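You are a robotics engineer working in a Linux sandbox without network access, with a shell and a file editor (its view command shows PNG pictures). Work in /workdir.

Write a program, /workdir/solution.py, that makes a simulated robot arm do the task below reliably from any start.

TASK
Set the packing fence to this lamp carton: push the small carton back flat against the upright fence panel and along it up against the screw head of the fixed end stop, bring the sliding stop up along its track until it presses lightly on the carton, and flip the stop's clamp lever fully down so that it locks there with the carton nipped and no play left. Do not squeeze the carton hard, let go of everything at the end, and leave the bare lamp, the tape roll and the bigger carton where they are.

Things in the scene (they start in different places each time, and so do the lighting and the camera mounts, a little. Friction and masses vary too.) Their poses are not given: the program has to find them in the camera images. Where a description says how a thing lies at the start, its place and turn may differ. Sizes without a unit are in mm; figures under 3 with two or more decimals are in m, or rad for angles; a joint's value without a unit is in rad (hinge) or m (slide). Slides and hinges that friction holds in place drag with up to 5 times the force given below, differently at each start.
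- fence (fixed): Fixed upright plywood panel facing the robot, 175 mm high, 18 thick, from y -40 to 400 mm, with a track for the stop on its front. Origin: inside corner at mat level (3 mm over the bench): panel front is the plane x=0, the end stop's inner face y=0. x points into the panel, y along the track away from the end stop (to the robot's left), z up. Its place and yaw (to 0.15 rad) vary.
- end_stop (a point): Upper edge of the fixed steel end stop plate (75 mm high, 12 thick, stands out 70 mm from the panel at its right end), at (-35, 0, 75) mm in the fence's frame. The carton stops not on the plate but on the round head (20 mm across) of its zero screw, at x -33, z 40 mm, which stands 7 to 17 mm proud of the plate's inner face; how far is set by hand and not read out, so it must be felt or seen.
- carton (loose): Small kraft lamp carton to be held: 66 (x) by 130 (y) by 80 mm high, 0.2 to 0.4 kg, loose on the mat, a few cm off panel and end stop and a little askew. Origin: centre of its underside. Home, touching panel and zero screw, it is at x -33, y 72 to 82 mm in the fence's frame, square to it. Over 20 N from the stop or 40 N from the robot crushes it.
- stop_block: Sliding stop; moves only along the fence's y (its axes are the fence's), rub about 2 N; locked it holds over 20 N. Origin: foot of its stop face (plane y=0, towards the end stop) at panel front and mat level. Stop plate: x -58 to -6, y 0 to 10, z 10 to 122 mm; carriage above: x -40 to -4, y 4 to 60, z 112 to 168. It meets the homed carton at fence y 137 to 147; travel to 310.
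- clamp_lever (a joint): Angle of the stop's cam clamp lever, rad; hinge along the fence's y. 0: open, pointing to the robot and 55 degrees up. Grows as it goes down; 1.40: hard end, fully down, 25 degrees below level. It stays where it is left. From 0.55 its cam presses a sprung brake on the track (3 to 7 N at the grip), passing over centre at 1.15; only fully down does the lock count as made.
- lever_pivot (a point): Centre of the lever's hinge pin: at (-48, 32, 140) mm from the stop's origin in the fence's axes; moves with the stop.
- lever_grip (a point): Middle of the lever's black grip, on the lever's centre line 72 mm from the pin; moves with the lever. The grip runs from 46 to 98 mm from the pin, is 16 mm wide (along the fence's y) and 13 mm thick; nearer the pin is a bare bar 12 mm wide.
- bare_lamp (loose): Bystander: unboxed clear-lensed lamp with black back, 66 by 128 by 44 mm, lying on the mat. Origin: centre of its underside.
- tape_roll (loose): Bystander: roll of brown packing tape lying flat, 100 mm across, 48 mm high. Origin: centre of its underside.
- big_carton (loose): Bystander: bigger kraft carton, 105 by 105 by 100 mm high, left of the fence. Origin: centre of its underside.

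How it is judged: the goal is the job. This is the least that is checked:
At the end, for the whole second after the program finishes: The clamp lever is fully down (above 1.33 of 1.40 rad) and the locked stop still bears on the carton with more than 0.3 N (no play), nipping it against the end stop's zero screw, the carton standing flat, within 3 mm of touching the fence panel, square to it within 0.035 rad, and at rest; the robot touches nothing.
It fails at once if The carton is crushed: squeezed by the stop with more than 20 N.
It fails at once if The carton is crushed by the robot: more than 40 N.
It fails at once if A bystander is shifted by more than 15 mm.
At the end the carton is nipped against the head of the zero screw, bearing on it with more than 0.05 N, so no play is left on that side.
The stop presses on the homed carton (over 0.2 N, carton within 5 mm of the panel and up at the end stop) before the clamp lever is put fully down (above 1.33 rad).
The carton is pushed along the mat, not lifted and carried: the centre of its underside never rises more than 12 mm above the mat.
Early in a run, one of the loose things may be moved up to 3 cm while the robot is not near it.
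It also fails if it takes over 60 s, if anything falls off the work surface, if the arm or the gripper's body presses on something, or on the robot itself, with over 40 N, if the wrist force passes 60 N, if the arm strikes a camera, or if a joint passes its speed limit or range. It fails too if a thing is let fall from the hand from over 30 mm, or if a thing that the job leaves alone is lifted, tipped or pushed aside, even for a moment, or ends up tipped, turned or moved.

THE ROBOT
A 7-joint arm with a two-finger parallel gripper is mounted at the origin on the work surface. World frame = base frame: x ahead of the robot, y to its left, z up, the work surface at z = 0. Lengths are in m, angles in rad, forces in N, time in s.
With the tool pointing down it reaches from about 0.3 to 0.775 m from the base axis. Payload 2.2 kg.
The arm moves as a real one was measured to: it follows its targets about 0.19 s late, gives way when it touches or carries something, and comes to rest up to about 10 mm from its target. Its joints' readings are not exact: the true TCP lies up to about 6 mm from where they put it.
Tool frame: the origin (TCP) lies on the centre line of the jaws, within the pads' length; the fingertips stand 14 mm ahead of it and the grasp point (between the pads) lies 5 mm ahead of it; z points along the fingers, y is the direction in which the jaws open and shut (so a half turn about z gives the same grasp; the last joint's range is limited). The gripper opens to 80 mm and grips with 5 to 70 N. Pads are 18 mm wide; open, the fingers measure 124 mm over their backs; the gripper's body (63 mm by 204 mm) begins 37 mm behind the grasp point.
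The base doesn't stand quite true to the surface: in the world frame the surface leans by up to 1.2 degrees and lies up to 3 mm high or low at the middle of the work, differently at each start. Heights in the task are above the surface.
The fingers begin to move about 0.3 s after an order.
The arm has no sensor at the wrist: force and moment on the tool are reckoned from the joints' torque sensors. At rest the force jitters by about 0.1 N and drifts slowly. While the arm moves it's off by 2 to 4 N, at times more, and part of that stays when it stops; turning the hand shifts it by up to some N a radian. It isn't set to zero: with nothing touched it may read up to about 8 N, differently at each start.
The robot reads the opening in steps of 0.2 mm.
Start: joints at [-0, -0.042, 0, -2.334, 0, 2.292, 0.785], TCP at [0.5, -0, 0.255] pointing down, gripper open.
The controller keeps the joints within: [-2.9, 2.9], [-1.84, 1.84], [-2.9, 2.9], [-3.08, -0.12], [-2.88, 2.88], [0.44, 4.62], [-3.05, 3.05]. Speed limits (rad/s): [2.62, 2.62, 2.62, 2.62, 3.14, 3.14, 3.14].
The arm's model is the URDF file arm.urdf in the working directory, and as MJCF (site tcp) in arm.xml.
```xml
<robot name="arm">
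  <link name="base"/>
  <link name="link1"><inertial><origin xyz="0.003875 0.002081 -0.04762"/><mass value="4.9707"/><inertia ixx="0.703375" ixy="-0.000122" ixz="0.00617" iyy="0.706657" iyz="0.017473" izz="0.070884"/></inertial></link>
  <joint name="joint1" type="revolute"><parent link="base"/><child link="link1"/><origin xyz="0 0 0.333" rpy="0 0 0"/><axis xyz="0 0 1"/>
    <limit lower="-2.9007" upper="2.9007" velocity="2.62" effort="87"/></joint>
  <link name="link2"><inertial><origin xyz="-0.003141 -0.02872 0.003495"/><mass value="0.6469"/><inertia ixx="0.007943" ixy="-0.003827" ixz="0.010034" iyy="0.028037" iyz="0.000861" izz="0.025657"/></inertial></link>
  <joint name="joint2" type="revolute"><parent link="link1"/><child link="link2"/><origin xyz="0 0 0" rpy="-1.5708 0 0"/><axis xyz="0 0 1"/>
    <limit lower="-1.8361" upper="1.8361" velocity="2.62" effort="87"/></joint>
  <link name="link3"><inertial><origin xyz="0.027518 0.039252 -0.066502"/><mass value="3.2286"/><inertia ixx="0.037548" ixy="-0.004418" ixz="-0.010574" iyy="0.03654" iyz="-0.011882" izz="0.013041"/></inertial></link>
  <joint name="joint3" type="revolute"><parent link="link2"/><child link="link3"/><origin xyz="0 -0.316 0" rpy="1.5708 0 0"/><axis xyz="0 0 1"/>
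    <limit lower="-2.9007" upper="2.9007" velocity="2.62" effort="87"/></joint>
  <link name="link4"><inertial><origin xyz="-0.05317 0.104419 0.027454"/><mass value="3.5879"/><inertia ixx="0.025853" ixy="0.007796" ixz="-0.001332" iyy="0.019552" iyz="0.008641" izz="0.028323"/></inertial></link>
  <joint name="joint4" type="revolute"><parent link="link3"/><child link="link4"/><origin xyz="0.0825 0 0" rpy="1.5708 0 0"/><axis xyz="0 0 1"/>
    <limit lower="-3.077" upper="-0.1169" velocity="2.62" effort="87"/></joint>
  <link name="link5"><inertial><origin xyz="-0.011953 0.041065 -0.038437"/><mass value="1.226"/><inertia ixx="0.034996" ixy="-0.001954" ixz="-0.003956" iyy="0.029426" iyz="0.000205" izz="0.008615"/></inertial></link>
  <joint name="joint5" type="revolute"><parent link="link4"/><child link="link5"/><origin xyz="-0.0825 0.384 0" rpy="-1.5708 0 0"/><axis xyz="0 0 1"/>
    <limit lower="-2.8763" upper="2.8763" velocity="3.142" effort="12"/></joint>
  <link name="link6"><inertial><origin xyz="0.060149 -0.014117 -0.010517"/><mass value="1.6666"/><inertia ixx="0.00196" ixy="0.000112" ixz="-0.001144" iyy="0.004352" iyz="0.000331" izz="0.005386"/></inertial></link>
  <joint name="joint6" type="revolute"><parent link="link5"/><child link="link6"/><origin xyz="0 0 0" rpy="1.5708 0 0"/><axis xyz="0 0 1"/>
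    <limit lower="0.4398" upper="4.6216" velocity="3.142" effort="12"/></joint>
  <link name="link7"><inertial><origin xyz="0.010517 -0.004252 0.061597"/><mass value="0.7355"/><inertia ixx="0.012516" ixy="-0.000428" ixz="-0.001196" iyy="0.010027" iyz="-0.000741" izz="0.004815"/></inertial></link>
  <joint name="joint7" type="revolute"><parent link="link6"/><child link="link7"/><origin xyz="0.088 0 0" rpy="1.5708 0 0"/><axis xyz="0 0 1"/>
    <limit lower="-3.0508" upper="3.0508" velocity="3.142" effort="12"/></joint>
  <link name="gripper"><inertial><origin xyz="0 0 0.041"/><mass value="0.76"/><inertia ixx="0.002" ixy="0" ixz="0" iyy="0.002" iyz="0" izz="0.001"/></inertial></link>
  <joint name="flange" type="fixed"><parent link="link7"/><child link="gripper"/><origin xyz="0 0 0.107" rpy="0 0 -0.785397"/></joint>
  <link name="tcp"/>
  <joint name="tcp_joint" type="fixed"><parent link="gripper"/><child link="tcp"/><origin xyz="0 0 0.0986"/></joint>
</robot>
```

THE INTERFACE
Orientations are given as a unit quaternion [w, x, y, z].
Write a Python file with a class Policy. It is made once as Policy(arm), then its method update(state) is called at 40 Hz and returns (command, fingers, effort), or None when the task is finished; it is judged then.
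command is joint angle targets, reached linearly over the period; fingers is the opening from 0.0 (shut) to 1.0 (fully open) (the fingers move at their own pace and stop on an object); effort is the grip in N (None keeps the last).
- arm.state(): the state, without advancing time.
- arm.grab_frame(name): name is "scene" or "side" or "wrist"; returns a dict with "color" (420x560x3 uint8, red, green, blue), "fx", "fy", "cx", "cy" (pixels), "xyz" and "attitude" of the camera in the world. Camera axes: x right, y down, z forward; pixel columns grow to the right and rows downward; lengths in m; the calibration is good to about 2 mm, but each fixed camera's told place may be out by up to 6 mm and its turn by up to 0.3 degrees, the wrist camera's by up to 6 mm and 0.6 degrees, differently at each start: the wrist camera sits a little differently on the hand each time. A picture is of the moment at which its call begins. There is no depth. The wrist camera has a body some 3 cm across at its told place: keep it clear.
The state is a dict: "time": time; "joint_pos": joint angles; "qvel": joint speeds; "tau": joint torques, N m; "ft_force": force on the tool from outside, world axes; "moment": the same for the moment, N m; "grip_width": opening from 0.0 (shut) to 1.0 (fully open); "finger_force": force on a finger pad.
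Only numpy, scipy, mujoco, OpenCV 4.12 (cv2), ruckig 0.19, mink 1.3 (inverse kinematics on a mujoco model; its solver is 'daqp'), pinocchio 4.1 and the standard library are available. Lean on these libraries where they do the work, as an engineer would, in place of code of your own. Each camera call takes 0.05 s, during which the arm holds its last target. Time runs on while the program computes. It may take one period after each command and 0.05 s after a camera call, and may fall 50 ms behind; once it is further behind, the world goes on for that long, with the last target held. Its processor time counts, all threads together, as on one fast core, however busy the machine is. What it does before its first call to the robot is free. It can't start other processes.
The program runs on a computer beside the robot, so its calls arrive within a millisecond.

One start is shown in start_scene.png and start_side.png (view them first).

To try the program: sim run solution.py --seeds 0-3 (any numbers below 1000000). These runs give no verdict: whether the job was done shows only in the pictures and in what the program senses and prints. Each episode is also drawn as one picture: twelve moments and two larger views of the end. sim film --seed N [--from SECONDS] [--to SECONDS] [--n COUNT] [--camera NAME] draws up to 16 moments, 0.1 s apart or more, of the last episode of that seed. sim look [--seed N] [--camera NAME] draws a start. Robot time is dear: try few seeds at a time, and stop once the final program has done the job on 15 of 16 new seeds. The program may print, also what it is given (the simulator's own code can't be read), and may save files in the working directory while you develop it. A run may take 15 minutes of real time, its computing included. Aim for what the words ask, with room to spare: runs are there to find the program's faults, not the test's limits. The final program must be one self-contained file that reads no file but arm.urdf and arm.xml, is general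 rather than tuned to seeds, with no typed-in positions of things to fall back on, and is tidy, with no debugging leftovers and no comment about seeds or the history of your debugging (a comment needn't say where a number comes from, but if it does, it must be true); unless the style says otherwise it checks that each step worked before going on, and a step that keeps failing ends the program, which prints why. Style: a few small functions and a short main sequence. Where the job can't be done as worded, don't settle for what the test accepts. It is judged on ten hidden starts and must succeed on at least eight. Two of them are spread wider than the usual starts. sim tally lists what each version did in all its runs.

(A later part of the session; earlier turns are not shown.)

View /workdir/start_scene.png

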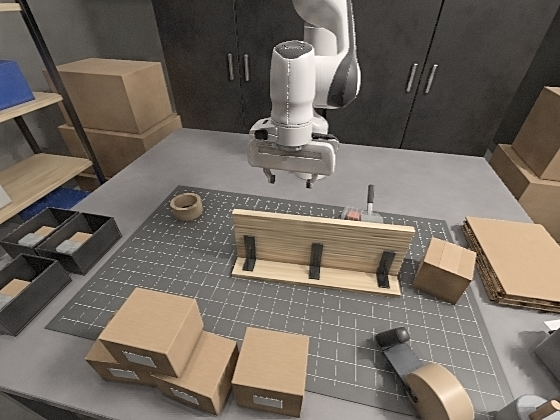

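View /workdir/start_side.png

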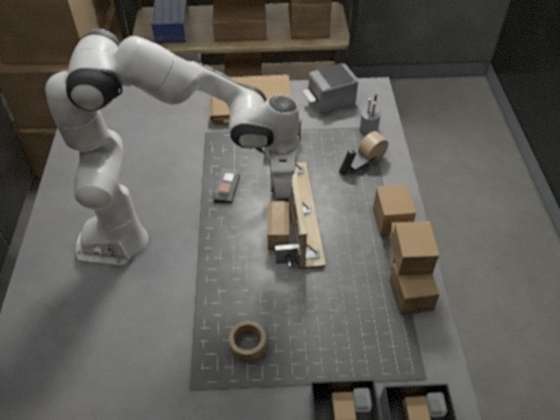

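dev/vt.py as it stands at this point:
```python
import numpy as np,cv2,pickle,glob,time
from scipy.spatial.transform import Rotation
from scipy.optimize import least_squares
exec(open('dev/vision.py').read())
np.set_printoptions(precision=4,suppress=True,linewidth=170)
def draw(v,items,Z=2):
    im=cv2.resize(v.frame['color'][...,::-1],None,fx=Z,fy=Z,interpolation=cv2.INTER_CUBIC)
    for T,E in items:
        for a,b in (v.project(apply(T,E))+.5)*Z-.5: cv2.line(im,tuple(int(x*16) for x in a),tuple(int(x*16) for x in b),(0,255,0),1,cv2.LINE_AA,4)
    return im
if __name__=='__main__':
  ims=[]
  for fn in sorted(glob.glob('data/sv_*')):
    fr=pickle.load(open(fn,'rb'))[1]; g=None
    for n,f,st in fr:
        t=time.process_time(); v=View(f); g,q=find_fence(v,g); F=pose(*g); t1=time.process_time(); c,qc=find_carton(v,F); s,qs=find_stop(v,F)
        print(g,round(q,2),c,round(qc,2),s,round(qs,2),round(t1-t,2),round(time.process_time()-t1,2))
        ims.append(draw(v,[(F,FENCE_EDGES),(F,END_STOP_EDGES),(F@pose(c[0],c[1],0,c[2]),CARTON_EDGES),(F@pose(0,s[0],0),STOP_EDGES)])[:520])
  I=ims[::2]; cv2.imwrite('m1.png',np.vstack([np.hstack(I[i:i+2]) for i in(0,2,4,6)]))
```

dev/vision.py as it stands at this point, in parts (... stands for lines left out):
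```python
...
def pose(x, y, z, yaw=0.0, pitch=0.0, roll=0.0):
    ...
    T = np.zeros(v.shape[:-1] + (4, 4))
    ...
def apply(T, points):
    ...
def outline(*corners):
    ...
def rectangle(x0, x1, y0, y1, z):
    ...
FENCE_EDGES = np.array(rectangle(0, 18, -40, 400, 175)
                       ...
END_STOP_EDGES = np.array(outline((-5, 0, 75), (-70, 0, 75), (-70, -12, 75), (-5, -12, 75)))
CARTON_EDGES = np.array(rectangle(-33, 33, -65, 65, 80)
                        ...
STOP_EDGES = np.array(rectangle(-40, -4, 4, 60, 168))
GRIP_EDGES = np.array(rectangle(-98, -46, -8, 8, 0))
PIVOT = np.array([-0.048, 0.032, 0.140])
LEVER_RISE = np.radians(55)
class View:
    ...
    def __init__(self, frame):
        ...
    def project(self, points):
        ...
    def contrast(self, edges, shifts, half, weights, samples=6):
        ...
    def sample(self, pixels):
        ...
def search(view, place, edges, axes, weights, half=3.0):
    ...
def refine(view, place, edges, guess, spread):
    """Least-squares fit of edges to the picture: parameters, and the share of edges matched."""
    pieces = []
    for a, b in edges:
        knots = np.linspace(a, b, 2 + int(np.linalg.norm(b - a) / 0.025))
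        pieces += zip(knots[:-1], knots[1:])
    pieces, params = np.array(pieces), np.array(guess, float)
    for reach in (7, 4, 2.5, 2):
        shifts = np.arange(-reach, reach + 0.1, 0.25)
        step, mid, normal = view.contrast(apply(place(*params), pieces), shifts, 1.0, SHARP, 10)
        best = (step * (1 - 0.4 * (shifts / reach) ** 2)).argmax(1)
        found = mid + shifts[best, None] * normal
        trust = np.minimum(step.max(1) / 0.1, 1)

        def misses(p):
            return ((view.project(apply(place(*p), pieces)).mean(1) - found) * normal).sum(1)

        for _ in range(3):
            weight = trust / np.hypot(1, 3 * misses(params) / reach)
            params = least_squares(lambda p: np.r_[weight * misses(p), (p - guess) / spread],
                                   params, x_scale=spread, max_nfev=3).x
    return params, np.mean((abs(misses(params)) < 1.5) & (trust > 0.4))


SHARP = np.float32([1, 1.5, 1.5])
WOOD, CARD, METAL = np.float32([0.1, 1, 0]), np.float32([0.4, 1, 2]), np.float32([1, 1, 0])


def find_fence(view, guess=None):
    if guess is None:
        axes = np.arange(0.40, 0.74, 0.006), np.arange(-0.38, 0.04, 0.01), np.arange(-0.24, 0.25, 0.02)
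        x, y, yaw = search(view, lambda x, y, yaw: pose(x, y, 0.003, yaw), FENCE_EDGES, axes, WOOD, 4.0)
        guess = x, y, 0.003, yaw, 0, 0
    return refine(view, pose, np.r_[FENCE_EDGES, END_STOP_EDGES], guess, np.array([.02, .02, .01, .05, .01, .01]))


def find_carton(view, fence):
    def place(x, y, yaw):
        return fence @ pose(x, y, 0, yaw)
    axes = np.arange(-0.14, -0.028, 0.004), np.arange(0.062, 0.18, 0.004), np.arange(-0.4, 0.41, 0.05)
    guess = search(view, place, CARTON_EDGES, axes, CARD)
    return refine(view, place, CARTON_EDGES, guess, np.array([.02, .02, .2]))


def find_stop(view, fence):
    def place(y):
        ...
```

```bash
cd /workdir; python3 - <<'EOF'
s=open('dev/vision.py').read()
a=s.index("def find_fence"); b=s.index("def find_carton")
s=s[:a]+'''def find_fence(view, guess=None):
    if guess is None:
        axes = np.arange(0.40, 0.74, 0.006), np.arange(-0.38, 0.04, 0.01), [0.006], np.arange(-0.24, 0.25, 0.02)
        guess = search(view, pose, FENCE_EDGES, axes, WOOD, 4.0)
    edges = np.r_[FENCE_EDGES, END_STOP_EDGES]
    axes = [v + step * np.arange(-n, n + 1) for v, step, n in zip(guess, (.003, .003, .004, .008), (4, 4, 4, 2))]
    guess = np.r_[search(view, pose, edges, axes, SHARP, 2.0), 0, 0]
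    return refine(view, pose, edges, guess, np.array([.02, .02, .01, .05, .01, .01]))


'''+s[b:]
s=s.replace("(7, 4, 2.5, 2)","(5, 3, 2)")
open('dev/vision.py','w').write(s)
EOF
python3 dev/vt.py
cat > dev/head.py <<'EOF'
"""Set the packing fence: home the carton, bring the stop up to it, lock the lever."""
from collections import deque

import cv2
import mink
import mujoco
import numpy as np
from ruckig import InputParameter, Ruckig, Trajectory
from scipy.optimize import least_squares
from scipy.spatial.transform import Rotation

DT = 0.025


EOF
cat > dev/motion.py <<'EOF'


# ------------------------------------------------------------------- robot
class Failure(Exception):
    pass


def hand(pitch):
    return pose(0, 0, 0, pitch=-pitch)[:3, :3] @ np.diag([1.0, -1, -1])


class Robot:
    def __init__(self, arm):
        self.arm = arm
        self.model = mujoco.MjModel.from_xml_path("arm.xml")
        self.actual, self.ordered = mink.Configuration(self.model), mink.Configuration(self.model)
        self.task = mink.FrameTask("tcp", "site", 1.0, 0.5)
        self.posture = mink.PostureTask(self.model, 0.005)
        self.limits = [mink.ConfigurationLimit(self.model),
                       mink.VelocityLimit(self.model, {f"joint{i}": 1.8 for i in range(1, 8)})]
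        self.frame = np.eye(4)
        self.history = deque(maxlen=16)
        self.opening, self.effort, self.bias = 0.06, 30.0, np.zeros(3)
        self.goal = None

    def sense(self, state):
        self.state = state
        self.actual.update(np.array(state["joint_pos"]))
        self.tcp = self.actual.get_transform_frame_to_world("tcp", "site").as_matrix()
        self.history.append(np.r_[self.tcp[:3, 3], state["ft_force"]])
        if self.goal is None:
            self.goal = self.tcp.copy()
            self.ordered.update(self.actual.q)
            self.posture.set_target(self.actual.q)

    @property
    def place(self):
        return apply(np.linalg.inv(self.frame), self.tcp[:3, 3])

    @property
    def push(self):
        return (self.bias - np.mean(self.history, 0, where=np.arange(len(self.history))[:, None] >= len(self.history) - 6)[3:]) @ self.frame[:3, :3]

    @property
    def speed(self):
        return (self.history[-1] - self.history[0])[:3] @ self.frame[:3, :3] / (15 * DT)

    def tare(self):
        self.bias = np.mean(self.history, 0)[3:]

    def step(self, velocity=(0, 0, 0)):
        self.goal[:3, 3] += self.frame[:3, :3] @ velocity * DT
        self.task.set_target(mink.SE3.from_matrix(self.goal))
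        v = mink.solve_ik(self.ordered, [self.task, self.posture], DT, "daqp", 1e-6, limits=self.limits)
        self.ordered.integrate_inplace(v, DT)
        return self.ordered.q, self.opening / 0.08, self.effort

    def wait(self, seconds):
        for _ in range(round(seconds / DT)):
            yield self.step()

    def move(self, place, pitch=0.52, speed=0.3):
        start = self.goal.copy()
        shift = apply(self.frame, place) - start[:3, 3]
        turn = Rotation.from_matrix(self.frame[:3, :3] @ hand(pitch) @ start[:3, :3].T).as_rotvec()
        length = max(np.linalg.norm(shift), 0.3 * np.linalg.norm(turn), 1e-4)
        plan, path = InputParameter(1), Trajectory(1)
        plan.target_position, plan.max_velocity, plan.max_acceleration, plan.max_jerk = [length], [speed], [0.8], [5.0]
        Ruckig(1).calculate(plan, path)
        for t in np.arange(DT, path.duration + DT, DT):
            share = path.at_time(min(t, path.duration))[0][0] / length
            self.goal[:3, 3] = start[:3, 3] + share * shift
            self.goal[:3, :3] = Rotation.from_rotvec(share * turn).as_matrix() @ start[:3, :3]
            yield self.step()

    def reach(self, place, speed=0.3):
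        yield from self.move(place, speed=speed)
        yield from self.wait(0.3)
        for _ in range(30):
            twist = Rotation.from_matrix(self.frame[:3, :3] @ hand(0.52) @ self.tcp[:3, :3].T).as_rotvec()
            self.goal[:3, :3] = Rotation.from_rotvec(2.5 * DT * twist).as_matrix() @ self.goal[:3, :3]
            yield self.step(2.5 * (place - self.place))

    def look(self):
        yield from self.wait(0.55)
        return View(self.arm.grab_frame("wrist"))


def grip_point(angle, y):
    rise = LEVER_RISE - angle
    return PIVOT + (0, y, 0) + 0.078 * np.array([-np.cos(rise), 0, np.sin(rise)]) - 0.005 * hand(0.52)[:, 2]


def inspect(r):
    yield from r.move((-0.20, 0.157, 0.365))
    view = yield from r.look()
    r.fence, q = find_fence(view, r.fence)
    r.frame = pose(*r.fence)
    carton, qc = find_carton(view, r.frame)
    stop, qs = find_stop(view, r.frame)
    print(round(r.state['time'],2), r.fence, round(q,2), carton, round(qc,2), stop, round(qs,2))
    return carton, stop[0]


def job(r):
    yield from r.move((0.35, 0, 0.43), 0.6)
    view = yield from r.look()
    r.fence, q = find_fence(view)
    r.frame = pose(*r.fence)
    carton, stop = yield from inspect(r)
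    yield from r.move((carton[0] - 0.10, carton[1], 0.15))
    view = yield from r.look()
    carton, qc = find_carton(view, r.frame); print(carton, qc)
    start = np.array([carton[0] - 0.033 - 0.015 - 0.02 - 0.045 * abs(carton[2]), carton[1], 0.05])
    yield from r.reach(start, 0.2)
    r.tare(); r.tag = 'back'
    for i in range(300):
        v = 2 * (start - r.place)
        v[0] = np.clip(0.004 * (13 - r.push[0]), -0.03, 0.03)
        yield r.step(v)
        if r.push[0] > 10 and abs(r.speed[0]) < 0.002: break
    r.tag = 'along'
    for i in range(300):
        v = 2 * (start - r.place)
        v[0] = np.clip(0.002 * (12 - r.push[0]), -0.03, 0.03)
        v[1] = -0.02
        yield r.step(v)
        if r.push[1] < -15 or r.place[1] < 0.06: break
    r.tag = 'off'
    yield from r.move(r.place + (0.008, 0, 0))
    yield from r.move(r.place + (-0.05, 0, 0.01))
    r.tag = ''
    carton, stop = yield from inspect(r)
    r.opening = 0.05
    grip = grip_point(0, stop)
    yield from r.reach(grip - 0.05 * hand(0.52)[:, 2])
    yield from r.look()
    yield from r.reach(grip, 0.1)
    r.tare(); r.tag = 'grip'
    r.opening = 0
    yield from r.wait(1.0)
    r.tag = 'slide'
    drag = []
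    home = carton[1] + 0.065 + (r.place[1] - stop)
    print('home', home, r.state['grip_width'] * 80)
    for i in range(500):
        v = 2 * (grip - r.place)
        gap = r.place[1] - home
        v[1] = -0.035 if gap > 0.025 else -0.012
        if gap > 0.006: drag.append(-r.push[1])
        yield r.step(v)
        if gap < 0.006 and -r.push[1] > np.median(drag[-30:]) + 7: break
    level = np.median(drag[-30:]) + 8
    print('level', level, r.place)
    r.tag = 'flip'
    y = r.place[1] - PIVOT[1]
    for angle in np.arange(0, 1.75, 0.4 * DT):
        v = (grip_point(angle + 0.4 * DT, y) - grip_point(angle, y)) / DT
        v[1] = np.clip(-0.001 * (level + r.push[1]), -0.01, 0.01)
        yield r.step(v)
        if angle > 1.4 and r.push[2] < -20: break
    yield from r.wait(0.4)
    r.tag = 'release'
    yield from r.move(r.place)
    r.opening = 0.05
    yield from r.wait(1.0)
    yield from r.move(r.place - 0.06 * hand(0.52)[:, 2])
    r.tag = ''
    yield from inspect(r)


class Policy:
    def __init__(self, arm):
        self.robot = Robot(arm)
        self.steps = job(self.robot)

    def update(self, state):
        self.robot.sense(state)
        try:
            return next(self.steps, None)
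        except Failure as why:
            print("Stopped:", why)
            return None
EOF
cat > dev/tail.py <<'EOF'

import pickle, time
np.set_printoptions(precision=4,suppress=True,linewidth=170)
_P=Policy
class _Arm:
    def __init__(s,a): s.a=a; s.fr=[]
    def state(s): return s.a.state()
    def grab_frame(s,n):
        f=s.a.grab_frame(n); s.fr.append(f); return f
class Policy(_P):
    def __init__(s,arm):
        s.A=_Arm(arm); super().__init__(s.A); s.log=[]
    def update(s,st):
        out=super().update(st); r=s.robot
        g=s.steps; names=[]
        while g is not None and getattr(g,'gi_frame',None): names.append(g.gi_code.co_name); g=g.gi_yieldfrom
        s.log.append(dict(t=st['time'],tag=getattr(r,'tag','/'.join(names[1:])),p=r.place,g=apply(np.linalg.inv(r.frame),r.goal[:3,3]),f=r.push,raw=-(np.array(st['ft_force'])-r.bias)@r.frame[:3,:3],w=st['grip_width']*80,ff=st['finger_force'],q=np.array(st['joint_pos']),rot=Rotation.from_matrix(r.frame[:3,:3].T@r.tcp[:3,:3]@hand(0.52).T).as_rotvec()))
        if out is None:
            fn=f'data/run_{time.time_ns()//1000000%10**8}.pkl'; print(fn); pickle.dump((s.log,s.A.fr),open(fn,'wb'))
        return out
EOF
cat > dev/show.py <<'EOF'
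import pickle,sys,numpy as np
np.set_printoptions(precision=1,suppress=True,linewidth=170,floatmode='fixed')
log,fr=pickle.load(open(sys.argv[1],'rb'))
for l in log[::int(sys.argv[2])]:
    if l['tag'] and (len(sys.argv)<4 or any(k in l['tag'] for k in sys.argv[3:])):
        p=l['p']*1e3; d=p+np.array([2.5+48,0,-4.3-140])
        print(f"{l['t']:.2f} {l['tag']:8s}",p,(l['g']-l['p'])*1e3,l['f'],f"w{l['w']:.1f}",l['rot']*1e3,f"a{0.96-np.arctan2(d[2],-d[0]):.2f} r{np.hypot(d[0],d[2]):.1f}")
EOF
cat dev/head.py dev/vision.py dev/motion.py dev/tail.py > dev/try.py; sim run dev/try.py --seeds 0; python3 dev/show.py $(ls -t data/run_*|head -1) 6
```

```text
[ 0.6395 -0.2569  0.012   0.0474 -0.0206 -0.004 ] 1.0 [-0.0615  0.1147 -0.0288] 0.97 [0.2525] 1.0 0.41 0.11
[ 0.6394 -0.256   0.0119  0.0477 -0.0207 -0.0043] 0.84 [-0.0614  0.1143 -0.0305] 1.0 [0.2523] 1.0 0.06 0.11
[ 0.5136 -0.1252  0.0083 -0.0512 -0.016   0.0016] 1.0 [-0.0635  0.0932  0.0474] 1.0 [0.2282] 1.0 0.45 0.12
[ 0.5138 -0.1238  0.0076 -0.0491 -0.0182  0.0042] 0.95 [-0.0641  0.0931  0.0408] 1.0 [0.2275] 0.7 0.06 0.11
[ 0.5214 -0.1342  0.0065 -0.1099 -0.0145 -0.0024] 0.98 [-0.063   0.0998  0.0236] 1.0 [0.2219] 1.0 0.45 0.11
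[ 0.5218 -0.1329  0.0053 -0.1079 -0.0169 -0.0005] 0.96 [-0.0635  0.1002  0.0195] 0.94 [0.2216] 0.6 0.06 0.11
[ 0.5725 -0.1961  0.0099 -0.0934 -0.0077 -0.0069] 1.0 [-0.0628  0.1191  0.1056] 0.94 [0.2496] 0.9 0.42 0.11
[ 0.5726 -0.1953  0.0095 -0.0932 -0.0077 -0.009 ] 0.93 [-0.0629  0.1193  0.1093] 0.97 [0.2493] 1.0 0.06 0.1
[ 0.5969 -0.1978  0.0152 -0.0114  0.002  -0.0041] 1.0 [-0.0594  0.1129 -0.1305] 1.0 [0.2779] 0.8 0.43 0.11
[ 0.5973 -0.1967  0.0151 -0.0115 -0.0012 -0.0048] 0.93 [-0.0595  0.1129 -0.1307] 1.0 [0.2774] 0.7 0.06 0.11
[ 0.6594 -0.1987  0.0116  0.1061 -0.0049 -0.0089] 1.0 [-0.0588  0.0959 -0.0762] 1.0 [0.2325] 0.9 0.4 0.11
[ 0.6588 -0.197   0.0114  0.1043 -0.0036 -0.0114] 0.81 [-0.0585  0.0956 -0.0734] 1.0 [0.2317] 0.5 0.06 0.11
[ 0.6179 -0.1623  0.0128 -0.0582 -0.0171 -0.0009] 1.0 [-0.0497  0.1161 -0.0511] 1.0 [0.2321] 1.0 0.43 0.11
[ 0.619  -0.1608  0.0127 -0.057  -0.019  -0.0037] 0.98 [-0.0502  0.1161 -0.0538] 1.0 [0.2316] 0.8 0.05 0.1
[ 0.6274 -0.1561  0.0118  0.1108 -0.0107 -0.0081] 1.0 [-0.049   0.0952 -0.0197] 0.91 [0.2177] 0.9 0.42 0.11
[ 0.6268 -0.1548  0.0116  0.1112 -0.0131 -0.0105] 1.0 [-0.0491  0.0943 -0.0125] 0.97 [0.217] 0.9 0.06 0.12
seed 0: ran (37.93 s, 0.75 s of it while the program computed)
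  peaks (forces smoothed over 0.04 s; joint_speed as a share of its limit): {'wrist_N': 30.59, 'joint_speed': 0.59}
  printed:
    3.58 [ 0.5266 -0.1694  0.0112 -0.1191 -0.0118  0.0053] 1.0 [-0.052   0.1098  0.0865] 0.97 [0.2097] 0.8
    [-0.054  0.108  0.093] 0.8125
    17.42 [ 0.5267 -0.1699  0.0111 -0.1185 -0.0128  0.0056] 1.0 [-0.0326  0.0828 -0.0131] 0.94 [0.2099] 0.8
    home 0.18104401251920416 15.566708074534162
    level 10.059730567098073 [-0.0953  0.1781  0.2085]
    36.45 [ 0.5262 -0.1696  0.011  -0.1194 -0.0102  0.0057] 1.0 [-0.033   0.0812 -0.0035] 1.0 [0.1463] 1.0
    data/run_14495617.pkl
seed 0 drawn, picture: /workdir/pics/film_11_0.png
1 run
0.00 move     [500.4   0.0 255.6] [-0.0 -0.0  0.0] [-2.4 -2.8  4.6] w79.9 [  0.0 518.4  -0.0] a-1.98 r562.0
0.15 move     [500.4   0.0 255.6] [-2.9  0.0  3.4] [-2.5 -2.7  4.7] w79.9 [  0.0 518.4  -0.0] a-1.98 r562.0
0.30 move     [500.4   0.0 256.0] [-16.3   0.0  18.4] [-2.3 -2.3  4.8] w79.9 [  0.0 517.5   0.0] a-1.98 r562.2
0.45 move     [499.5  -0.0 263.7] [-39.9   0.0  39.1] [-2.3 -2.2  6.0] w69.3 [ -0.0 495.0   0.0] a-1.97 r562.8
0.60 move     [489.9  -0.0 285.0] [-59.6   0.0  51.8] [-3.3 -3.0  7.4] w60.5 [  0.0 425.2  -0.0] a-1.93 r558.5
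0.75 move     [468.1   0.0 320.4] [-67.1   0.0  50.5] [-2.9 -3.3  6.1] w60.0 [ -0.0 323.8  -0.0] a-1.85 r547.7
0.90 move     [438.0  -0.0 360.9] [-64.3   0.0  41.6] [-2.6 -3.5  5.3] w60.0 [ -0.0 210.9  -0.0] a-1.76 r534.4
1.05 move     [405.8  -0.0 398.0] [-49.5   0.0  24.7] [-2.3 -3.3  4.9] w60.0 [-0.1 98.0 -0.0] a-1.67 r522.1
1.20 move     [378.1  -0.0 424.5] [-27.9   0.0   5.2] [-1.8 -3.2  4.4] w60.0 [-0.1 -0.0 -0.0] a-1.60 r512.1
1.35 look/wait [360.4   0.0 435.3] [-10.4  -0.0  -5.3] [-1.0 -2.5  3.6] w60.0 [ -0.1 -56.1  -0.0] a-1.57 r503.4
1.50 look/wait [353.2  -0.0 435.2] [-3.2  0.0 -5.2] [-1.8 -4.0  5.2] w60.0 [ -0.1 -70.8  -0.1] a-1.56 r497.5
1.65 look/wait [352.0  -0.0 433.4] [-2.0  0.0 -3.4] [-2.4 -3.6  4.7] w60.0 [ -0.1 -69.2  -0.1] a-1.56 r495.6
1.80 look/wait [352.0   0.0 433.1] [-2.0 -0.0 -3.1] [-3.0 -4.1  5.2] w60.0 [ -0.1 -68.8  -0.0] a-1.56 r495.4
2.38 inspect/move [-189.3  150.7  423.1] [-2.1 -0.1 -3.9] [-2.6 -4.5  5.5] w60.0 [  2.3 -57.8 121.5] a-0.15 r311.4
2.53 inspect/move [-189.3  150.7  422.8] [ -3.8   1.2 -14.9] [-2.5 -4.4  5.6] w60.0 [  2.3 -57.4 121.5] a-0.15 r311.2
2.68 inspect/move [-190.9  151.6  417.0] [ -5.8   3.0 -31.2] [-2.6 -3.4  4.4] w60.0 [  3.0 -47.3 116.0] a-0.14 r306.7
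2.83 inspect/move [-195.5  155.3  399.9] [ -4.0   1.3 -31.4] [-1.9 -2.9  4.6] w60.0 [  5.1 -21.0  83.9] a-0.09 r293.8
2.98 inspect/move [-199.7  158.5  379.5] [ -0.3  -1.5 -14.5] [-2.0 -3.8  4.7] w60.0 [ 2.1  2.9 44.7] a-0.05 r278.5
3.13 inspect/look/wait [-201.6  159.0  368.8] [ 1.6 -2.0 -3.8] [-2.8 -3.7  6.0] w60.0 [-0.2 14.7 23.9] a-0.02 r270.6
3.28 inspect/look/wait [-201.6  158.6  367.8] [ 1.6 -1.6 -2.8] [-2.3 -2.5  4.8] w60.0 [ 0.8 16.1 18.1] a-0.02 r269.8
3.43 inspect/look/wait [-201.6  158.4  367.8] [ 1.6 -1.4 -2.8] [-1.9 -2.7  4.1] w60.0 [ 1.4 16.0 16.7] a-0.02 r269.8
3.58 move     [-200.9  157.3  368.1] [ 1.6 -1.4 -2.8] [-1.5 -2.9  3.9] w60.0 [-1.2 17.1 13.9] a-0.02 r269.6
3.89 move     [-200.9  157.3  368.1] [ 2.5 -2.4 -7.1] [-1.5 -2.8  4.1] w60.0 [-1.1 17.0 13.8] a-0.02 r269.6
4.04 move     [-200.3  157.1  367.5] [  6.2  -6.3 -26.0] [-1.0 -3.5  3.8] w60.0 [-0.7 13.8 13.4] a-0.02 r268.8
4.19 move     [-197.3  155.1  357.4] [ 11.1 -12.1 -51.8] [-1.4 -4.2  3.5] w60.0 [1.4 2.6 9.5] a-0.01 r258.8
4.34 move     [-191.2  150.0  330.6] [ 14.5 -16.1 -67.8] [-1.7 -3.5  3.8] w60.0 [  5.4 -13.5  -0.4] a0.04 r233.5
4.49 move     [-182.9  141.5  294.0] [ 15.6 -16.8 -74.2] [-2.2 -3.5  3.9] w60.0 [ -0.3 -24.8  -3.3] a0.11 r199.8
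4.64 move     [-166.1  129.3  262.2] [  7.4 -12.9 -81.3] [-1.3 -3.3  4.2] w60.0 [-15.8 -38.3   2.0] a0.16 r165.1
4.79 move     [-156.8  120.9  219.9] [  3.2  -9.5 -62.5] [-2.1 -3.4  4.5] w60.0 [ -1.3 -33.8  -3.6] a0.34 r130.4
4.94 move     [-157.4  114.5  180.5] [  5.4  -4.7 -30.3] [-2.2 -3.3  5.4] w60.0 [  8.3 -16.2  -1.8] a0.63 r112.9
5.09 look/wait [-158.0  111.8  157.2] [ 6.0 -2.0 -7.2] [-1.6 -3.1  5.4] w60.0 [ 7.6  4.5 -1.4] a0.84 r108.2
5.24 look/wait [-155.0  111.1  150.3] [ 3.0 -1.3 -0.3] [-1.2 -2.3  4.5] w60.0 [ 6.4 13.2 -1.6] a0.90 r104.6
5.39 look/wait [-152.9  111.2  150.6] [ 0.9 -1.4 -0.6] [-1.8 -3.5  4.8] w60.0 [ 6.3 11.6 -1.2] a0.90 r102.6
5.54 look/wait [-152.6  111.3  150.8] [ 0.6 -1.6 -0.8] [-1.7 -3.0  4.6] w60.0 [ 6.4 11.1 -0.9] a0.90 r102.3
5.79 reach/move [-152.6  111.3  150.8] [ 1.0 -1.6 -2.3] [-1.7 -2.9  4.9] w60.0 [ 6.4 11.1 -0.9] a0.90 r102.3
5.94 reach/move [-152.5  111.3  150.8] [  4.6  -1.8 -16.3] [-1.8 -2.9  4.9] w60.0 [ 6.4 10.4 -1.1] a0.90 r102.2
6.09 reach/move [-151.7  110.8  147.9] [ 10.7  -1.8 -40.5] [-1.6 -3.7  4.6] w60.0 [ 6.0  0.6 -1.9] a0.92 r101.2
6.24 reach/move [-148.5  110.3  134.2] [ 15.0  -1.8 -55.7] [-2.1 -3.1  4.0] w60.0 [ 3.5 -9.3 -1.8] a1.06 r98.6
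6.39 reach/move [-142.0  109.3  110.1] [ 14.1  -1.2 -53.5] [-1.9 -3.6  4.1] w60.0 [-0.8 -8.5 -1.3] a1.32 r97.7
6.54 reach/move [-134.3  108.4   82.1] [  8.1  -0.4 -32.0] [-1.4 -3.4  4.6] w60.0 [-5.4  0.3 -0.2] a1.60 r104.4
6.69 reach/wait [-129.6  107.7   60.6] [  3.4   0.3 -10.6] [-1.9 -4.0  5.3] w60.0 [-8.7 10.3  0.9] a1.77 r115.1
6.84 reach/wait [-127.6  107.4   51.9] [ 1.4  0.6 -1.9] [-0.9 -3.4  5.8] w60.0 [-9.9 14.6  1.4] a1.84 r120.3
6.99 reach    [-126.5  107.4   51.1] [ 0.5  0.7 -1.3] [-0.9 -4.3  4.8] w60.0 [-10.0  14.0   1.5] a1.85 r120.3
7.14 reach    [-126.1  107.5   51.6] [ 0.0  0.8 -2.2] [-0.6 -4.0  4.9] w60.0 [-9.9 11.4  1.6] a1.85 r119.6
7.29 reach    [-125.4  107.6   52.4] [-0.8  0.9 -3.9] [-1.7 -4.5  5.0] w60.0 [-8.9  6.0  1.2] a1.85 r118.5
7.44 reach    [-125.2  107.5   52.6] [-1.4  1.1 -5.0] [-2.1 -3.0  5.6] w60.0 [-7.5  1.8  1.2] a1.85 r118.3
7.59 reach    [-125.6  107.4   51.7] [-1.2  1.5 -4.9] [-3.0 -3.6  5.4] w60.0 [-6.1  0.1  2.1] a1.85 r119.3
7.74 back     [-126.3  107.3   50.6] [ 1.6  1.7 -4.2] [-0.6 -0.9  0.1] w60.0 [-4.4  0.0  2.2] a1.85 r120.5
7.89 back     [-126.2  107.5   50.0] [ 6.0  1.7 -3.6] [-0.5 -0.9 -0.2] w60.0 [-2.8  0.2  1.8] a1.85 r120.9
8.04 back     [-122.8  107.8   50.7] [ 7.1  1.5 -4.4] [ 0.4 -0.1 -0.5] w60.0 [-2.0 -5.3  1.8] a1.87 r118.3
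8.19 back     [-118.1  108.1   51.5] [ 6.9  1.2 -5.6] [ 0.9 -0.1 -0.8] w60.0 [ -1.5 -12.7   2.0] a1.90 r114.8
8.34 back     [-113.5  108.2   51.9] [ 6.8  1.0 -6.5] [ 2.0  0.8 -1.6] w60.0 [ -1.2 -19.3   2.0] a1.93 r111.8
8.49 back     [-109.0  108.2   51.9] [ 6.9  0.9 -7.1] [ 1.5  0.6 -1.0] w60.0 [ -1.0 -25.0   1.9] a1.97 r109.4
8.64 back     [-104.7  108.2   51.3] [ 7.0  0.9 -6.9] [ 1.3  0.2 -0.6] w60.0 [ -0.8 -26.7   1.8] a2.00 r107.7
8.79 back     [-100.5  108.2   50.6] [ 7.3  0.8 -6.5] [ 1.9  0.2 -0.9] w60.0 [ -0.6 -26.3   2.2] a2.04 r106.2
8.94 back     [-97.8 108.8  50.5] [ 9.1  0.1 -6.5] [ 3.4 -0.3 -2.0] w60.0 [  0.0 -25.4   3.5] a2.06 r105.1
9.09 back     [-94.1 109.2  50.4] [ 9.9 -0.6 -6.7] [ 4.1  1.1 -1.9] w60.0 [  0.4 -24.4   4.5] a2.10 r103.5
9.24 back     [-89.9 109.1  50.4] [10.2 -0.9 -6.7] [ 3.6  0.3 -2.3] w60.0 [  0.7 -23.8   4.1] a2.13 r101.9
9.39 back     [-85.6 108.5  50.3] [10.4 -0.6 -6.7] [ 2.8 -0.6 -2.4] w60.0 [  0.9 -23.6   3.2] a2.17 r100.3
9.54 back     [-81.1 108.0  50.2] [10.5 -0.1 -6.7] [ 3.2  0.5 -1.1] w60.0 [  1.0 -23.7   2.5] a2.22 r98.9
9.69 back     [-79.0 108.2  49.9] [12.7 -0.4 -6.4] [ 6.8  0.6 -4.4] w60.0 [  2.1 -21.6   2.1] a2.24 r98.6
9.84 back     [-78.9 108.2  49.8] [15.1 -0.5 -6.3] [ 9.9  1.4 -7.3] w60.0 [  2.7 -20.9   1.3] a2.24 r98.6
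9.99 along    [-78.8 108.3  49.8] [16.0 -1.1 -6.2] [11.9  1.5 -9.9] w60.0 [  3.3 -20.7   0.7] a2.24 r98.6
10.14 along    [-78.8 108.2  49.8] [15.8 -4.0 -6.2] [ 13.0   1.3 -11.0] w60.0 [  3.7 -20.6   0.5] a2.24 r98.6
10.29 along    [-78.8 108.0  49.8] [15.4 -6.8 -6.1] [ 13.5   0.2 -11.7] w60.0 [  5.5 -20.6   2.2] a2.24 r98.6
10.44 along    [-78.8 107.9  49.9] [14.7 -9.7 -6.2] [ 15.5  -1.5 -13.4] w60.0 [  8.5 -20.6   4.5] a2.24 r98.6
10.59 along    [-78.9 107.7  49.9] [ 13.6 -12.5  -6.2] [ 16.1  -3.7 -13.4] w60.0 [ 11.5 -20.6   7.4] a2.24 r98.5
10.74 along    [-79.1 107.5  50.0] [ 12.6 -15.3  -6.2] [ 15.1  -5.0 -13.6] w60.0 [ 14.2 -20.5  10.8] a2.24 r98.5
10.89 along    [-79.2 107.3  50.0] [ 11.9 -18.1  -6.3] [ 14.9  -6.5 -13.6] w60.0 [ 16.8 -20.3  14.2] a2.24 r98.6
11.04 along    [-79.4 106.9  50.0] [ 11.3 -20.7  -6.3] [ 13.9  -8.0 -11.7] w60.0 [ 19.4 -20.2  17.7] a2.23 r98.6
11.19 along    [-79.5 106.5  50.0] [ 10.9 -23.3  -6.3] [ 13.8  -8.5 -10.3] w59.8 [ 22.0 -20.0  20.9] a2.23 r98.6
11.34 along    [-79.9 105.5  49.9] [ 10.8 -25.3  -6.2] [13.7 -8.8 -7.8] w59.8 [ 23.7 -19.5  24.0] a2.23 r98.8
11.49 along    [-80.0  99.5  48.6] [ 11.4 -22.3  -4.6] [ 7.5 -6.0 -2.1] w60.0 [ 23.5 -13.1  15.4] a2.23 r100.1
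11.64 along    [-80.0  93.8  47.5] [ 13.0 -19.6  -2.9] [ 6.7 -6.4 -2.5] w60.0 [23.8 -9.9 10.6] a2.24 r101.2
11.79 along    [-79.9  91.2  47.1] [ 14.5 -20.0  -1.6] [ 6.9 -6.5 -2.6] w60.0 [24.1 -7.6 11.9] a2.24 r101.6
11.94 along    [-80.0  90.5  47.0] [ 16.0 -22.3  -0.6] [ 7.7 -8.0 -3.3] w60.0 [24.9 -6.7 16.1] a2.24 r101.7
12.09 along    [-80.2  90.0  46.9] [ 17.2 -24.8   0.4] [ 8.9 -8.7 -4.3] w60.0 [26.6 -6.2 19.9] a2.24 r101.8
12.24 along    [-80.3  89.2  46.8] [ 18.1 -27.0   1.5] [10.2 -9.5 -4.8] w60.0 [28.5 -5.0 23.3] a2.23 r102.0
12.39 along    [-80.5  87.9  46.5] [ 18.4 -28.7   2.8] [ 12.4 -11.0  -5.5] w60.0 [30.2 -2.8 26.0] a2.23 r102.3
12.54 along    [-80.6  86.1  46.2] [ 18.5 -29.9   4.1] [ 11.6 -11.0  -5.0] w60.0 [31.5 -0.7 28.3] a2.23 r102.6
12.69 along    [-80.7  83.2  46.2] [ 18.8 -30.0   5.3] [ 11.4 -10.9  -5.0] w60.0 [32.1  0.0 28.3] a2.23 r102.7
12.84 along    [-80.7  79.4  46.2] [ 19.0 -29.2   6.4] [ 11.0 -10.8  -4.6] w60.0 [32.2  1.9 26.5] a2.23 r102.6
12.99 along    [-80.7  75.4  46.3] [ 19.2 -28.2   7.5] [11.2 -8.5 -4.3] w60.0 [32.1  4.1 24.2] a2.23 r102.5
13.14 along    [-80.7  71.6  46.3] [ 19.6 -27.4   8.5] [10.7 -9.0 -3.7] w60.0 [32.1  6.5 22.4] a2.23 r102.5
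13.29 along    [-80.7  68.1  46.4] [ 19.8 -26.9   9.6] [11.7 -8.1 -2.6] w60.0 [32.2  8.8 20.9] a2.23 r102.5
13.44 along    [-80.7  64.5  46.5] [ 19.6 -26.3  10.6] [13.1 -8.3 -2.5] w60.0 [32.3 11.0 19.4] a2.23 r102.4
13.59 along    [-80.7  62.8  46.5] [ 19.4 -27.6  11.5] [ 12.7 -10.3  -1.9] w60.0 [33.7 12.5 21.9] a2.23 r102.3
13.74 along    [-80.8  61.9  46.7] [ 19.5 -29.7  12.4] [ 11.0 -10.1  -0.9] w60.0 [35.2 13.8 24.8] a2.23 r102.2
13.89 off      [-80.8  58.9  46.8] [ 19.8 -28.6  12.9] [ 10.7 -10.6  -0.7] w60.0 [35.3 15.4 24.5] a2.23 r102.1
14.04 off      [-80.7  55.5  47.0] [ 17.5 -19.7  10.3] [ 11.8 -10.3  -0.5] w60.0 [35.4 16.5 22.8] a2.23 r101.9
14.19 off      [-80.7  54.6  47.0] [12.0 -5.1  4.1] [10.6 -7.9 -0.3] w60.0 [35.3 16.4 21.2] a2.23 r101.8
14.34 off      [-80.7  55.6  46.5] [8.2 3.1 0.6] [10.9 -4.0 -3.5] w60.0 [30.8 18.4 13.7] a2.23 r102.3
14.49 off      [-79.9  57.8  46.0] [7.1 1.6 0.8] [ 9.1  1.3 -6.3] w60.0 [20.1 20.9 -0.2] a2.24 r102.6
14.64 off      [-79.9  58.1  45.9] [2.7 1.2 1.6] [ 9.8  3.3 -6.5] w60.0 [13.3 21.3 -5.1] a2.24 r102.8
14.79 off      [-80.3  58.1  46.1] [-15.4   0.7   4.4] [ 6.6  2.2 -3.7] w60.0 [12.4 19.5 -5.3] a2.24 r102.7
14.94 off      [-84.4  58.8  46.8] [-33.8  -0.7   7.3] [ 0.0  1.1 -0.5] w60.0 [12.6 10.6 -3.6] a2.20 r103.3
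15.09 off      [-100.9   59.0   46.6] [-28.3  -1.1   9.2] [ 0.3  0.3 -1.2] w60.0 [12.6  6.6 -4.0] a2.05 r109.9
22.18 grip     [-95.6 242.2 208.0] [ 2.9  1.4 -2.2] [ 0.4  0.3 -0.3] w50.0 [ 1.2 -0.2 -5.2] a0.01 r78.1
22.32 grip     [-95.6 242.3 207.7] [ 2.8  1.3 -1.9] [0.4 0.2 0.3] w50.0 [ 2.4  0.3 -4.7] a0.01 r77.8
22.48 grip     [-95.5 242.4 207.7] [ 2.7  1.3 -1.9] [ 0.2 -0.2  0.0] w47.9 [ 2.9  0.5 -4.5] a0.01 r77.7
22.62 grip     [-95.5 242.4 207.7] [ 2.7  1.2 -1.9] [ 0.1 -0.1  0.1] w34.5 [ 2.9  0.5 -4.4] a0.01 r77.7
22.77 grip     [-95.5 242.4 207.7] [ 2.7  1.2 -1.9] [ 0.2 -0.3  0.3] w19.6 [ 3.0  0.4 -4.4] a0.01 r77.7
22.93 grip     [-95.4 243.1 207.7] [ 2.6  0.6 -1.9] [ 1.4 -1.0 -0.8] w15.6 [ 3.7 -0.1 -3.3] a0.01 r77.7
23.07 grip     [-95.4 243.0 207.7] [ 2.6  0.6 -1.9] [ 2.3 -0.8 -1.6] w15.6 [ 3.8 -0.0 -3.3] a0.01 r77.7
23.23 slide    [-95.4 243.1 207.7] [ 2.7 -3.8 -1.8] [ 2.4 -0.8 -1.6] w15.6 [ 3.7 -0.0 -3.3] a0.01 r77.7
23.38 slide    [-95.3 242.8 207.8] [ 2.6 -8.8 -1.7] [ 3.8 -2.0 -1.7] w15.6 [ 3.0  0.0 -1.8] a0.00 r77.7
23.52 slide    [-95.0 240.7 208.1] [  2.3 -11.9  -1.9] [ 5.2 -3.0 -1.8] w15.6 [ 3.4  0.8 -0.8] a-0.00 r77.8
23.68 slide    [-95.0 235.6 208.1] [  2.2 -12.1  -1.9] [ 5.3 -1.1 -1.7] w15.6 [ 3.0  3.0 -1.2] a-0.00 r77.8
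23.82 slide    [-95.0 230.0 208.2] [  2.2 -11.8  -1.9] [ 5.5 -1.8 -1.5] w15.6 [ 2.8  4.5 -1.5] a-0.00 r77.8
23.98 slide    [-95.1 224.6 208.2] [  2.2 -11.6  -1.9] [ 5.1 -2.5 -0.6] w15.6 [ 3.3  5.4 -1.4] a-0.00 r77.9
24.12 slide    [-95.2 219.2 208.2] [  2.2 -11.4  -1.9] [ 3.9 -2.1  0.1] w15.6 [ 3.9  6.1 -1.2] a-0.00 r77.9
24.27 slide    [-95.2 213.8 208.2] [  2.3 -11.3  -1.9] [ 3.5 -2.0 -1.5] w15.6 [ 4.5  6.9 -1.0] a-0.00 r78.0
24.43 slide    [-95.3 208.5 208.2] [  2.4 -11.2  -1.9] [ 4.0 -1.1 -1.9] w15.6 [ 5.1  7.6 -0.9] a0.00 r78.0
24.57 slide    [-95.3 203.2 208.2] [ 2.4 -8.8 -1.9] [ 5.4 -3.0 -0.9] w15.6 [ 5.8  8.3 -0.6] a0.00 r78.1
24.73 slide    [-95.4 198.9 208.2] [ 2.6 -6.4 -1.8] [ 5.7 -2.7 -1.7] w15.6 [ 6.2  8.8 -0.5] a0.00 r78.1
24.88 slide    [-95.5 196.9 208.2] [ 2.7 -6.2 -1.8] [ 5.7 -2.7 -1.0] w15.6 [ 6.6  9.2 -0.1] a0.00 r78.1
25.02 slide    [-95.5 195.3 208.2] [ 2.8 -6.4 -1.8] [ 4.8 -2.0 -0.7] w15.6 [7.0 9.5 0.1] a0.00 r78.1
25.18 slide    [-95.5 193.6 208.2] [ 2.8 -6.5 -1.8] [ 4.4 -2.0 -0.1] w15.6 [7.3 9.8 0.3] a0.00 r78.2
25.32 slide    [-95.5 191.7 208.2] [ 2.9 -6.4 -1.9] [ 5.0 -2.2 -0.3] w15.6 [ 7.5 10.0  0.3] a0.00 r78.2
25.48 slide    [-95.5 189.9 208.2] [ 3.0 -6.4 -1.9] [ 3.9 -2.2 -0.8] w15.6 [ 7.6 10.2  0.5] a0.00 r78.2
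25.62 slide    [-95.5 188.1 208.3] [ 3.1 -6.4 -1.9] [ 4.5 -1.9 -1.9] w15.6 [ 7.8 10.4  0.5] a0.00 r78.2
25.77 slide    [-95.5 186.3 208.3] [ 3.2 -6.4 -1.9] [ 4.5 -1.8 -2.6] w15.6 [ 8.1 10.5  0.6] a0.00 r78.2
25.93 slide    [-95.5 184.5 208.3] [ 3.3 -6.4 -2.0] [ 5.0 -2.0 -2.2] w15.6 [ 8.2 10.7  0.7] a0.00 r78.3
26.07 slide    [-95.5 182.7 208.3] [ 3.4 -6.4 -2.0] [ 4.3 -2.1 -3.2] w15.6 [ 8.5 10.9  0.8] a0.00 r78.3
26.23 slide    [-95.6 180.9 208.3] [ 3.5 -6.4 -2.0] [ 4.5 -1.4 -2.1] w15.6 [ 8.7 11.1  0.9] a0.00 r78.3
26.38 slide    [-95.5 179.9 208.4] [ 3.6 -7.1 -2.1] [ 5.2 -1.8 -0.6] w15.6 [ 9.4 11.0  1.8] a0.00 r78.3
26.52 slide    [-95.5 179.7 208.4] [ 3.7 -8.8 -2.1] [ 5.7 -2.2 -0.7] w15.6 [11.0 11.1  3.3] a0.00 r78.3
26.68 slide    [-95.5 179.2 208.4] [  3.7 -10.1  -2.2] [ 5.9 -2.5 -0.5] w15.6 [12.3 11.2  4.4] a0.00 r78.3
26.82 slide    [-95.4 178.7 208.4] [  3.8 -11.4  -2.3] [ 5.3 -3.2 -0.6] w15.6 [13.6 11.0  5.7] a0.00 r78.3
26.98 slide    [-95.4 178.7 208.4] [  3.8 -13.2  -2.4] [ 5.4 -3.7 -0.7] w15.6 [15.2 11.0  7.2] a0.00 r78.3
27.12 slide    [-95.4 178.5 208.4] [  3.8 -14.8  -2.4] [ 5.1 -5.1 -0.6] w15.6 [16.8 11.0  8.6] a-0.00 r78.3
27.27 slide    [-95.4 178.4 208.5] [  3.9 -16.5  -2.5] [ 4.8 -6.3 -0.6] w15.6 [18.4 10.9 10.1] a-0.00 r78.3
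27.43 slide    [-95.3 178.3 208.5] [  3.9 -18.2  -2.6] [ 4.4 -7.3 -0.4] w15.6 [20.0 10.8 11.7] a-0.00 r78.3
27.57 slide    [-95.3 178.2 208.5] [  3.9 -19.9  -2.7] [ 4.7 -8.5 -1.1] w15.6 [21.6 10.7 13.2] a-0.00 r78.3
27.73 flip     [-95.3 178.1 208.5] [  1.9 -20.8  -4.2] [ 5.1 -9.5 -1.0] w15.6 [23.2 10.5 14.6] a-0.00 r78.3
27.88 flip     [-95.3 178.1 208.5] [ -1.7 -20.8  -7.0] [ 4.9 -9.7 -1.3] w15.6 [25.4  8.2 15.5] a-0.00 r78.3
28.02 flip     [-95.5 178.0 208.4] [ -5.0 -20.7 -10.1] [  3.7 -10.2  -2.3] w15.6 [28.2  1.0 15.8] a0.00 r78.3
28.18 flip     [-96.2 177.9 207.9] [ -7.6 -20.5 -12.8] [  2.5 -11.1  -3.4] w15.6 [30.7 -5.2 16.4] a0.01 r78.3
28.32 flip     [-97.5 177.9 206.7] [ -9.3 -20.4 -15.2] [  1.5 -10.8  -3.8] w15.6 [ 32.2 -11.6  18.1] a0.03 r78.2
28.48 flip     [-98.9 177.9 205.5] [-10.8 -20.3 -17.7] [ -0.4 -11.0  -5.2] w15.6 [ 32.8 -18.5  20.0] a0.06 r78.0
28.62 flip     [-100.3  178.0  204.2] [-12.1 -20.3 -20.2] [ -0.9 -10.3  -5.6] w15.6 [ 33.2 -25.3  22.0] a0.08 r77.9
28.77 flip     [-101.9  178.1  202.6] [-12.9 -20.2 -22.7] [ -0.8 -11.4  -7.2] w15.7 [ 33.4 -31.9  23.7] a0.11 r77.7
28.93 flip     [-103.6  178.2  200.8] [-13.4 -20.2 -25.0] [ 1.2 -9.9 -8.4] w15.7 [ 33.4 -38.5  24.9] a0.14 r77.5
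29.07 flip     [-105.5  178.3  198.6] [-13.3 -20.5 -27.1] [ 0.7 -8.7 -9.2] w15.7 [ 34.2 -43.7  26.4] a0.18 r77.3
29.23 flip     [-108.2  178.4  195.2] [-12.3 -20.9 -28.1] [  2.5  -7.9 -10.1] w15.7 [ 36.2 -45.2  27.9] a0.24 r76.9
29.38 flip     [-111.3  178.5  190.6] [-10.5 -21.2 -28.0] [  3.1  -8.5 -10.0] w15.7 [ 38.5 -43.7  29.2] a0.31 r76.5
29.52 flip     [-114.8  178.5  184.4] [ -8.1 -21.5 -26.3] [ 3.7 -8.8 -8.6] w15.7 [ 40.7 -37.6  29.4] a0.40 r75.8
29.68 flip     [-118.0  178.7  177.5] [ -5.8 -21.7 -24.0] [ 4.2 -9.5 -7.2] w15.6 [ 41.0 -30.4  29.9] a0.50 r75.2
29.82 flip     [-120.0  178.7  172.0] [ -4.4 -21.8 -23.1] [  4.7 -10.5  -8.5] w15.6 [ 39.8 -28.2  30.4] a0.58 r74.8
29.98 flip     [-121.3  178.8  167.5] [ -3.4 -21.8 -23.3] [  6.1 -10.6  -9.3] w15.6 [ 37.0 -27.7  34.4] a0.64 r74.5
30.12 flip     [-122.3  178.9  163.1] [ -2.3 -21.9 -23.6] [ 5.5 -9.5 -9.6] w15.6 [ 36.2 -27.8  36.2] a0.70 r74.2
30.27 flip     [-123.1  178.9  158.5] [ -1.3 -21.9 -23.7] [  6.1 -10.6  -9.7] w15.6 [ 36.2 -27.5  36.7] a0.77 r74.0
30.43 flip     [-123.7  179.0  153.8] [ -0.1 -21.9 -23.6] [  4.7 -10.0  -8.8] w15.6 [ 36.4 -27.7  36.8] a0.83 r73.8
30.57 flip     [-124.0  179.0  149.7] [  1.0 -22.0 -24.1] [ 4.1 -9.8 -9.1] w15.6 [ 36.8 -30.5  36.8] a0.89 r73.7
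30.73 flip     [-124.0  179.0  145.4] [  2.2 -22.0 -24.3] [  4.4 -10.6  -9.5] w15.6 [ 37.3 -31.2  36.7] a0.95 r73.5
30.88 flip     [-123.7  179.0  140.6] [  3.2 -21.9 -24.0] [  4.6 -10.1  -9.7] w15.6 [ 37.7 -29.4  36.5] a1.01 r73.3
31.02 flip     [-123.0  179.0  135.2] [  4.2 -22.0 -23.0] [ 4.4 -9.5 -8.1] w15.6 [ 37.7 -26.2  36.2] a1.08 r73.1
31.18 flip     [-121.9  179.0  129.9] [  5.0 -22.1 -22.0] [ 4.0 -9.9 -7.4] w15.6 [ 37.4 -23.4  36.1] a1.16 r72.9
31.32 flip     [-120.5  179.1  124.8] [  5.7 -22.1 -21.0] [ 3.1 -9.7 -5.8] w15.6 [ 36.9 -20.9  36.1] a1.23 r72.6
31.48 flip     [-118.7  179.0  119.8] [  6.3 -22.2 -20.0] [ 4.0 -9.3 -5.9] w15.6 [ 36.4 -18.6  36.2] a1.31 r72.5
31.62 flip     [-118.2  179.1  118.5] [  8.5 -22.4 -22.6] [ 12.7  -8.4 -15.0] w15.6 [ 36.9 -25.3  36.5] a1.32 r72.5
31.77 flip     [-118.2  179.1  118.4] [ 11.4 -22.8 -26.1] [ 15.2  -7.8 -17.7] w15.6 [ 37.9 -28.2  36.8] a1.33 r72.5
31.93 flip     [-118.2  179.1  118.1] [ 12.9 -22.9 -27.7] [ 17.5  -7.4 -21.1] w15.6 [ 38.8 -32.2  37.3] a1.33 r72.6
32.08 flip     [-118.2  179.1  118.0] [ 12.9 -22.9 -27.6] [ 19.0  -7.4 -23.4] w15.6 [ 39.5 -35.7  37.6] a1.33 r72.7
32.23 flip     [-118.3  179.1  118.0] [ 12.9 -22.9 -27.6] [ 18.9  -7.3 -23.6] w15.6 [ 39.7 -36.2  37.7] a1.33 r72.7
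32.38 release  [-118.3  179.1  118.0] [ 12.4 -21.9 -26.4] [ 19.1  -7.3 -23.6] w15.6 [ 39.7 -36.2  37.7] a1.33 r72.7
32.52 release  [-118.3  179.1  118.0] [  8.0 -14.2 -17.1] [ 18.9  -7.4 -23.5] w15.6 [ 39.7 -36.2  37.7] a1.33 r72.7
32.67 release  [-118.4  179.5  118.3] [ 2.4 -4.3 -5.0] [ 15.4  -4.8 -20.5] w15.6 [ 39.4 -37.0  30.8] a1.33 r72.7
32.83 release  [-118.5  180.1  118.9] [ 0.2 -1.1 -0.9] [ 6.0 -1.9 -9.8] w15.6 [ 23.7 -34.2  15.7] a1.32 r72.6
32.98 release  [-118.3  180.4  119.0] [ 0.0 -1.3 -1.0] [ 4.3  1.8 -3.9] w15.6 [  9.6 -23.3   5.7] a1.32 r72.3
33.12 release  [-118.2  180.4  119.1] [-0.0 -1.3 -1.0] [ 3.2  1.1 -3.8] w15.6 [  6.1 -20.9   3.3] a1.32 r72.3
33.27 release  [-118.3  180.3  118.8] [ 0.1 -1.1 -0.8] [ 2.1  0.5 -2.9] w17.8 [  5.8 -19.3   2.2] a1.32 r72.4
33.42 release  [-118.0  179.7  118.3] [-0.2 -0.6 -0.3] [-0.6 -0.5 -1.0] w31.3 [  6.2 -15.1   0.0] a1.33 r72.4
33.58 release  [-117.8  179.6  118.3] [-0.5 -0.5 -0.3] [-0.1 -0.6 -0.6] w46.0 [  6.4 -14.7  -0.6] a1.33 r72.1
33.73 release  [-117.8  179.6  118.3] [-0.5 -0.5 -0.3] [ 0.1 -0.5 -0.3] w49.8 [  6.4 -14.7  -0.6] a1.33 r72.1
33.88 release  [-117.8  179.6  118.3] [-0.5 -0.5 -0.3] [ 0.1 -0.5 -0.3] w50.0 [  6.4 -14.7  -0.7] a1.33 r72.1
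34.02 release  [-117.8  179.6  118.3] [-1.3 -0.5  1.1] [ 0.1 -0.5 -0.4] w50.0 [  6.4 -14.6  -0.7] a1.33 r72.1
34.17 release  [-117.9  179.1  118.3] [-8.1  0.1 13.5] [ 0.0 -0.6 -0.5] w50.0 [  5.3 -14.1  -1.8] a1.33 r72.3
34.33 release  [-118.6  176.9  120.9] [-19.0   2.6  31.7] [-0.3  0.1  0.7] w50.0 [-2.3 -9.9 -8.7] a1.29 r72.0
34.48 release  [-123.4  181.0  133.4] [-22.7  -1.5  34.3] [-1.0  1.8  1.1] w50.0 [ -3.6  -3.8 -13.8] a1.11 r73.7
34.62 release  [-131.5  192.5  152.4] [-16.1 -12.9  17.9] [-0.4  0.4  0.1] w50.0 [16.8 -2.4  1.5] a0.86 r81.4
```

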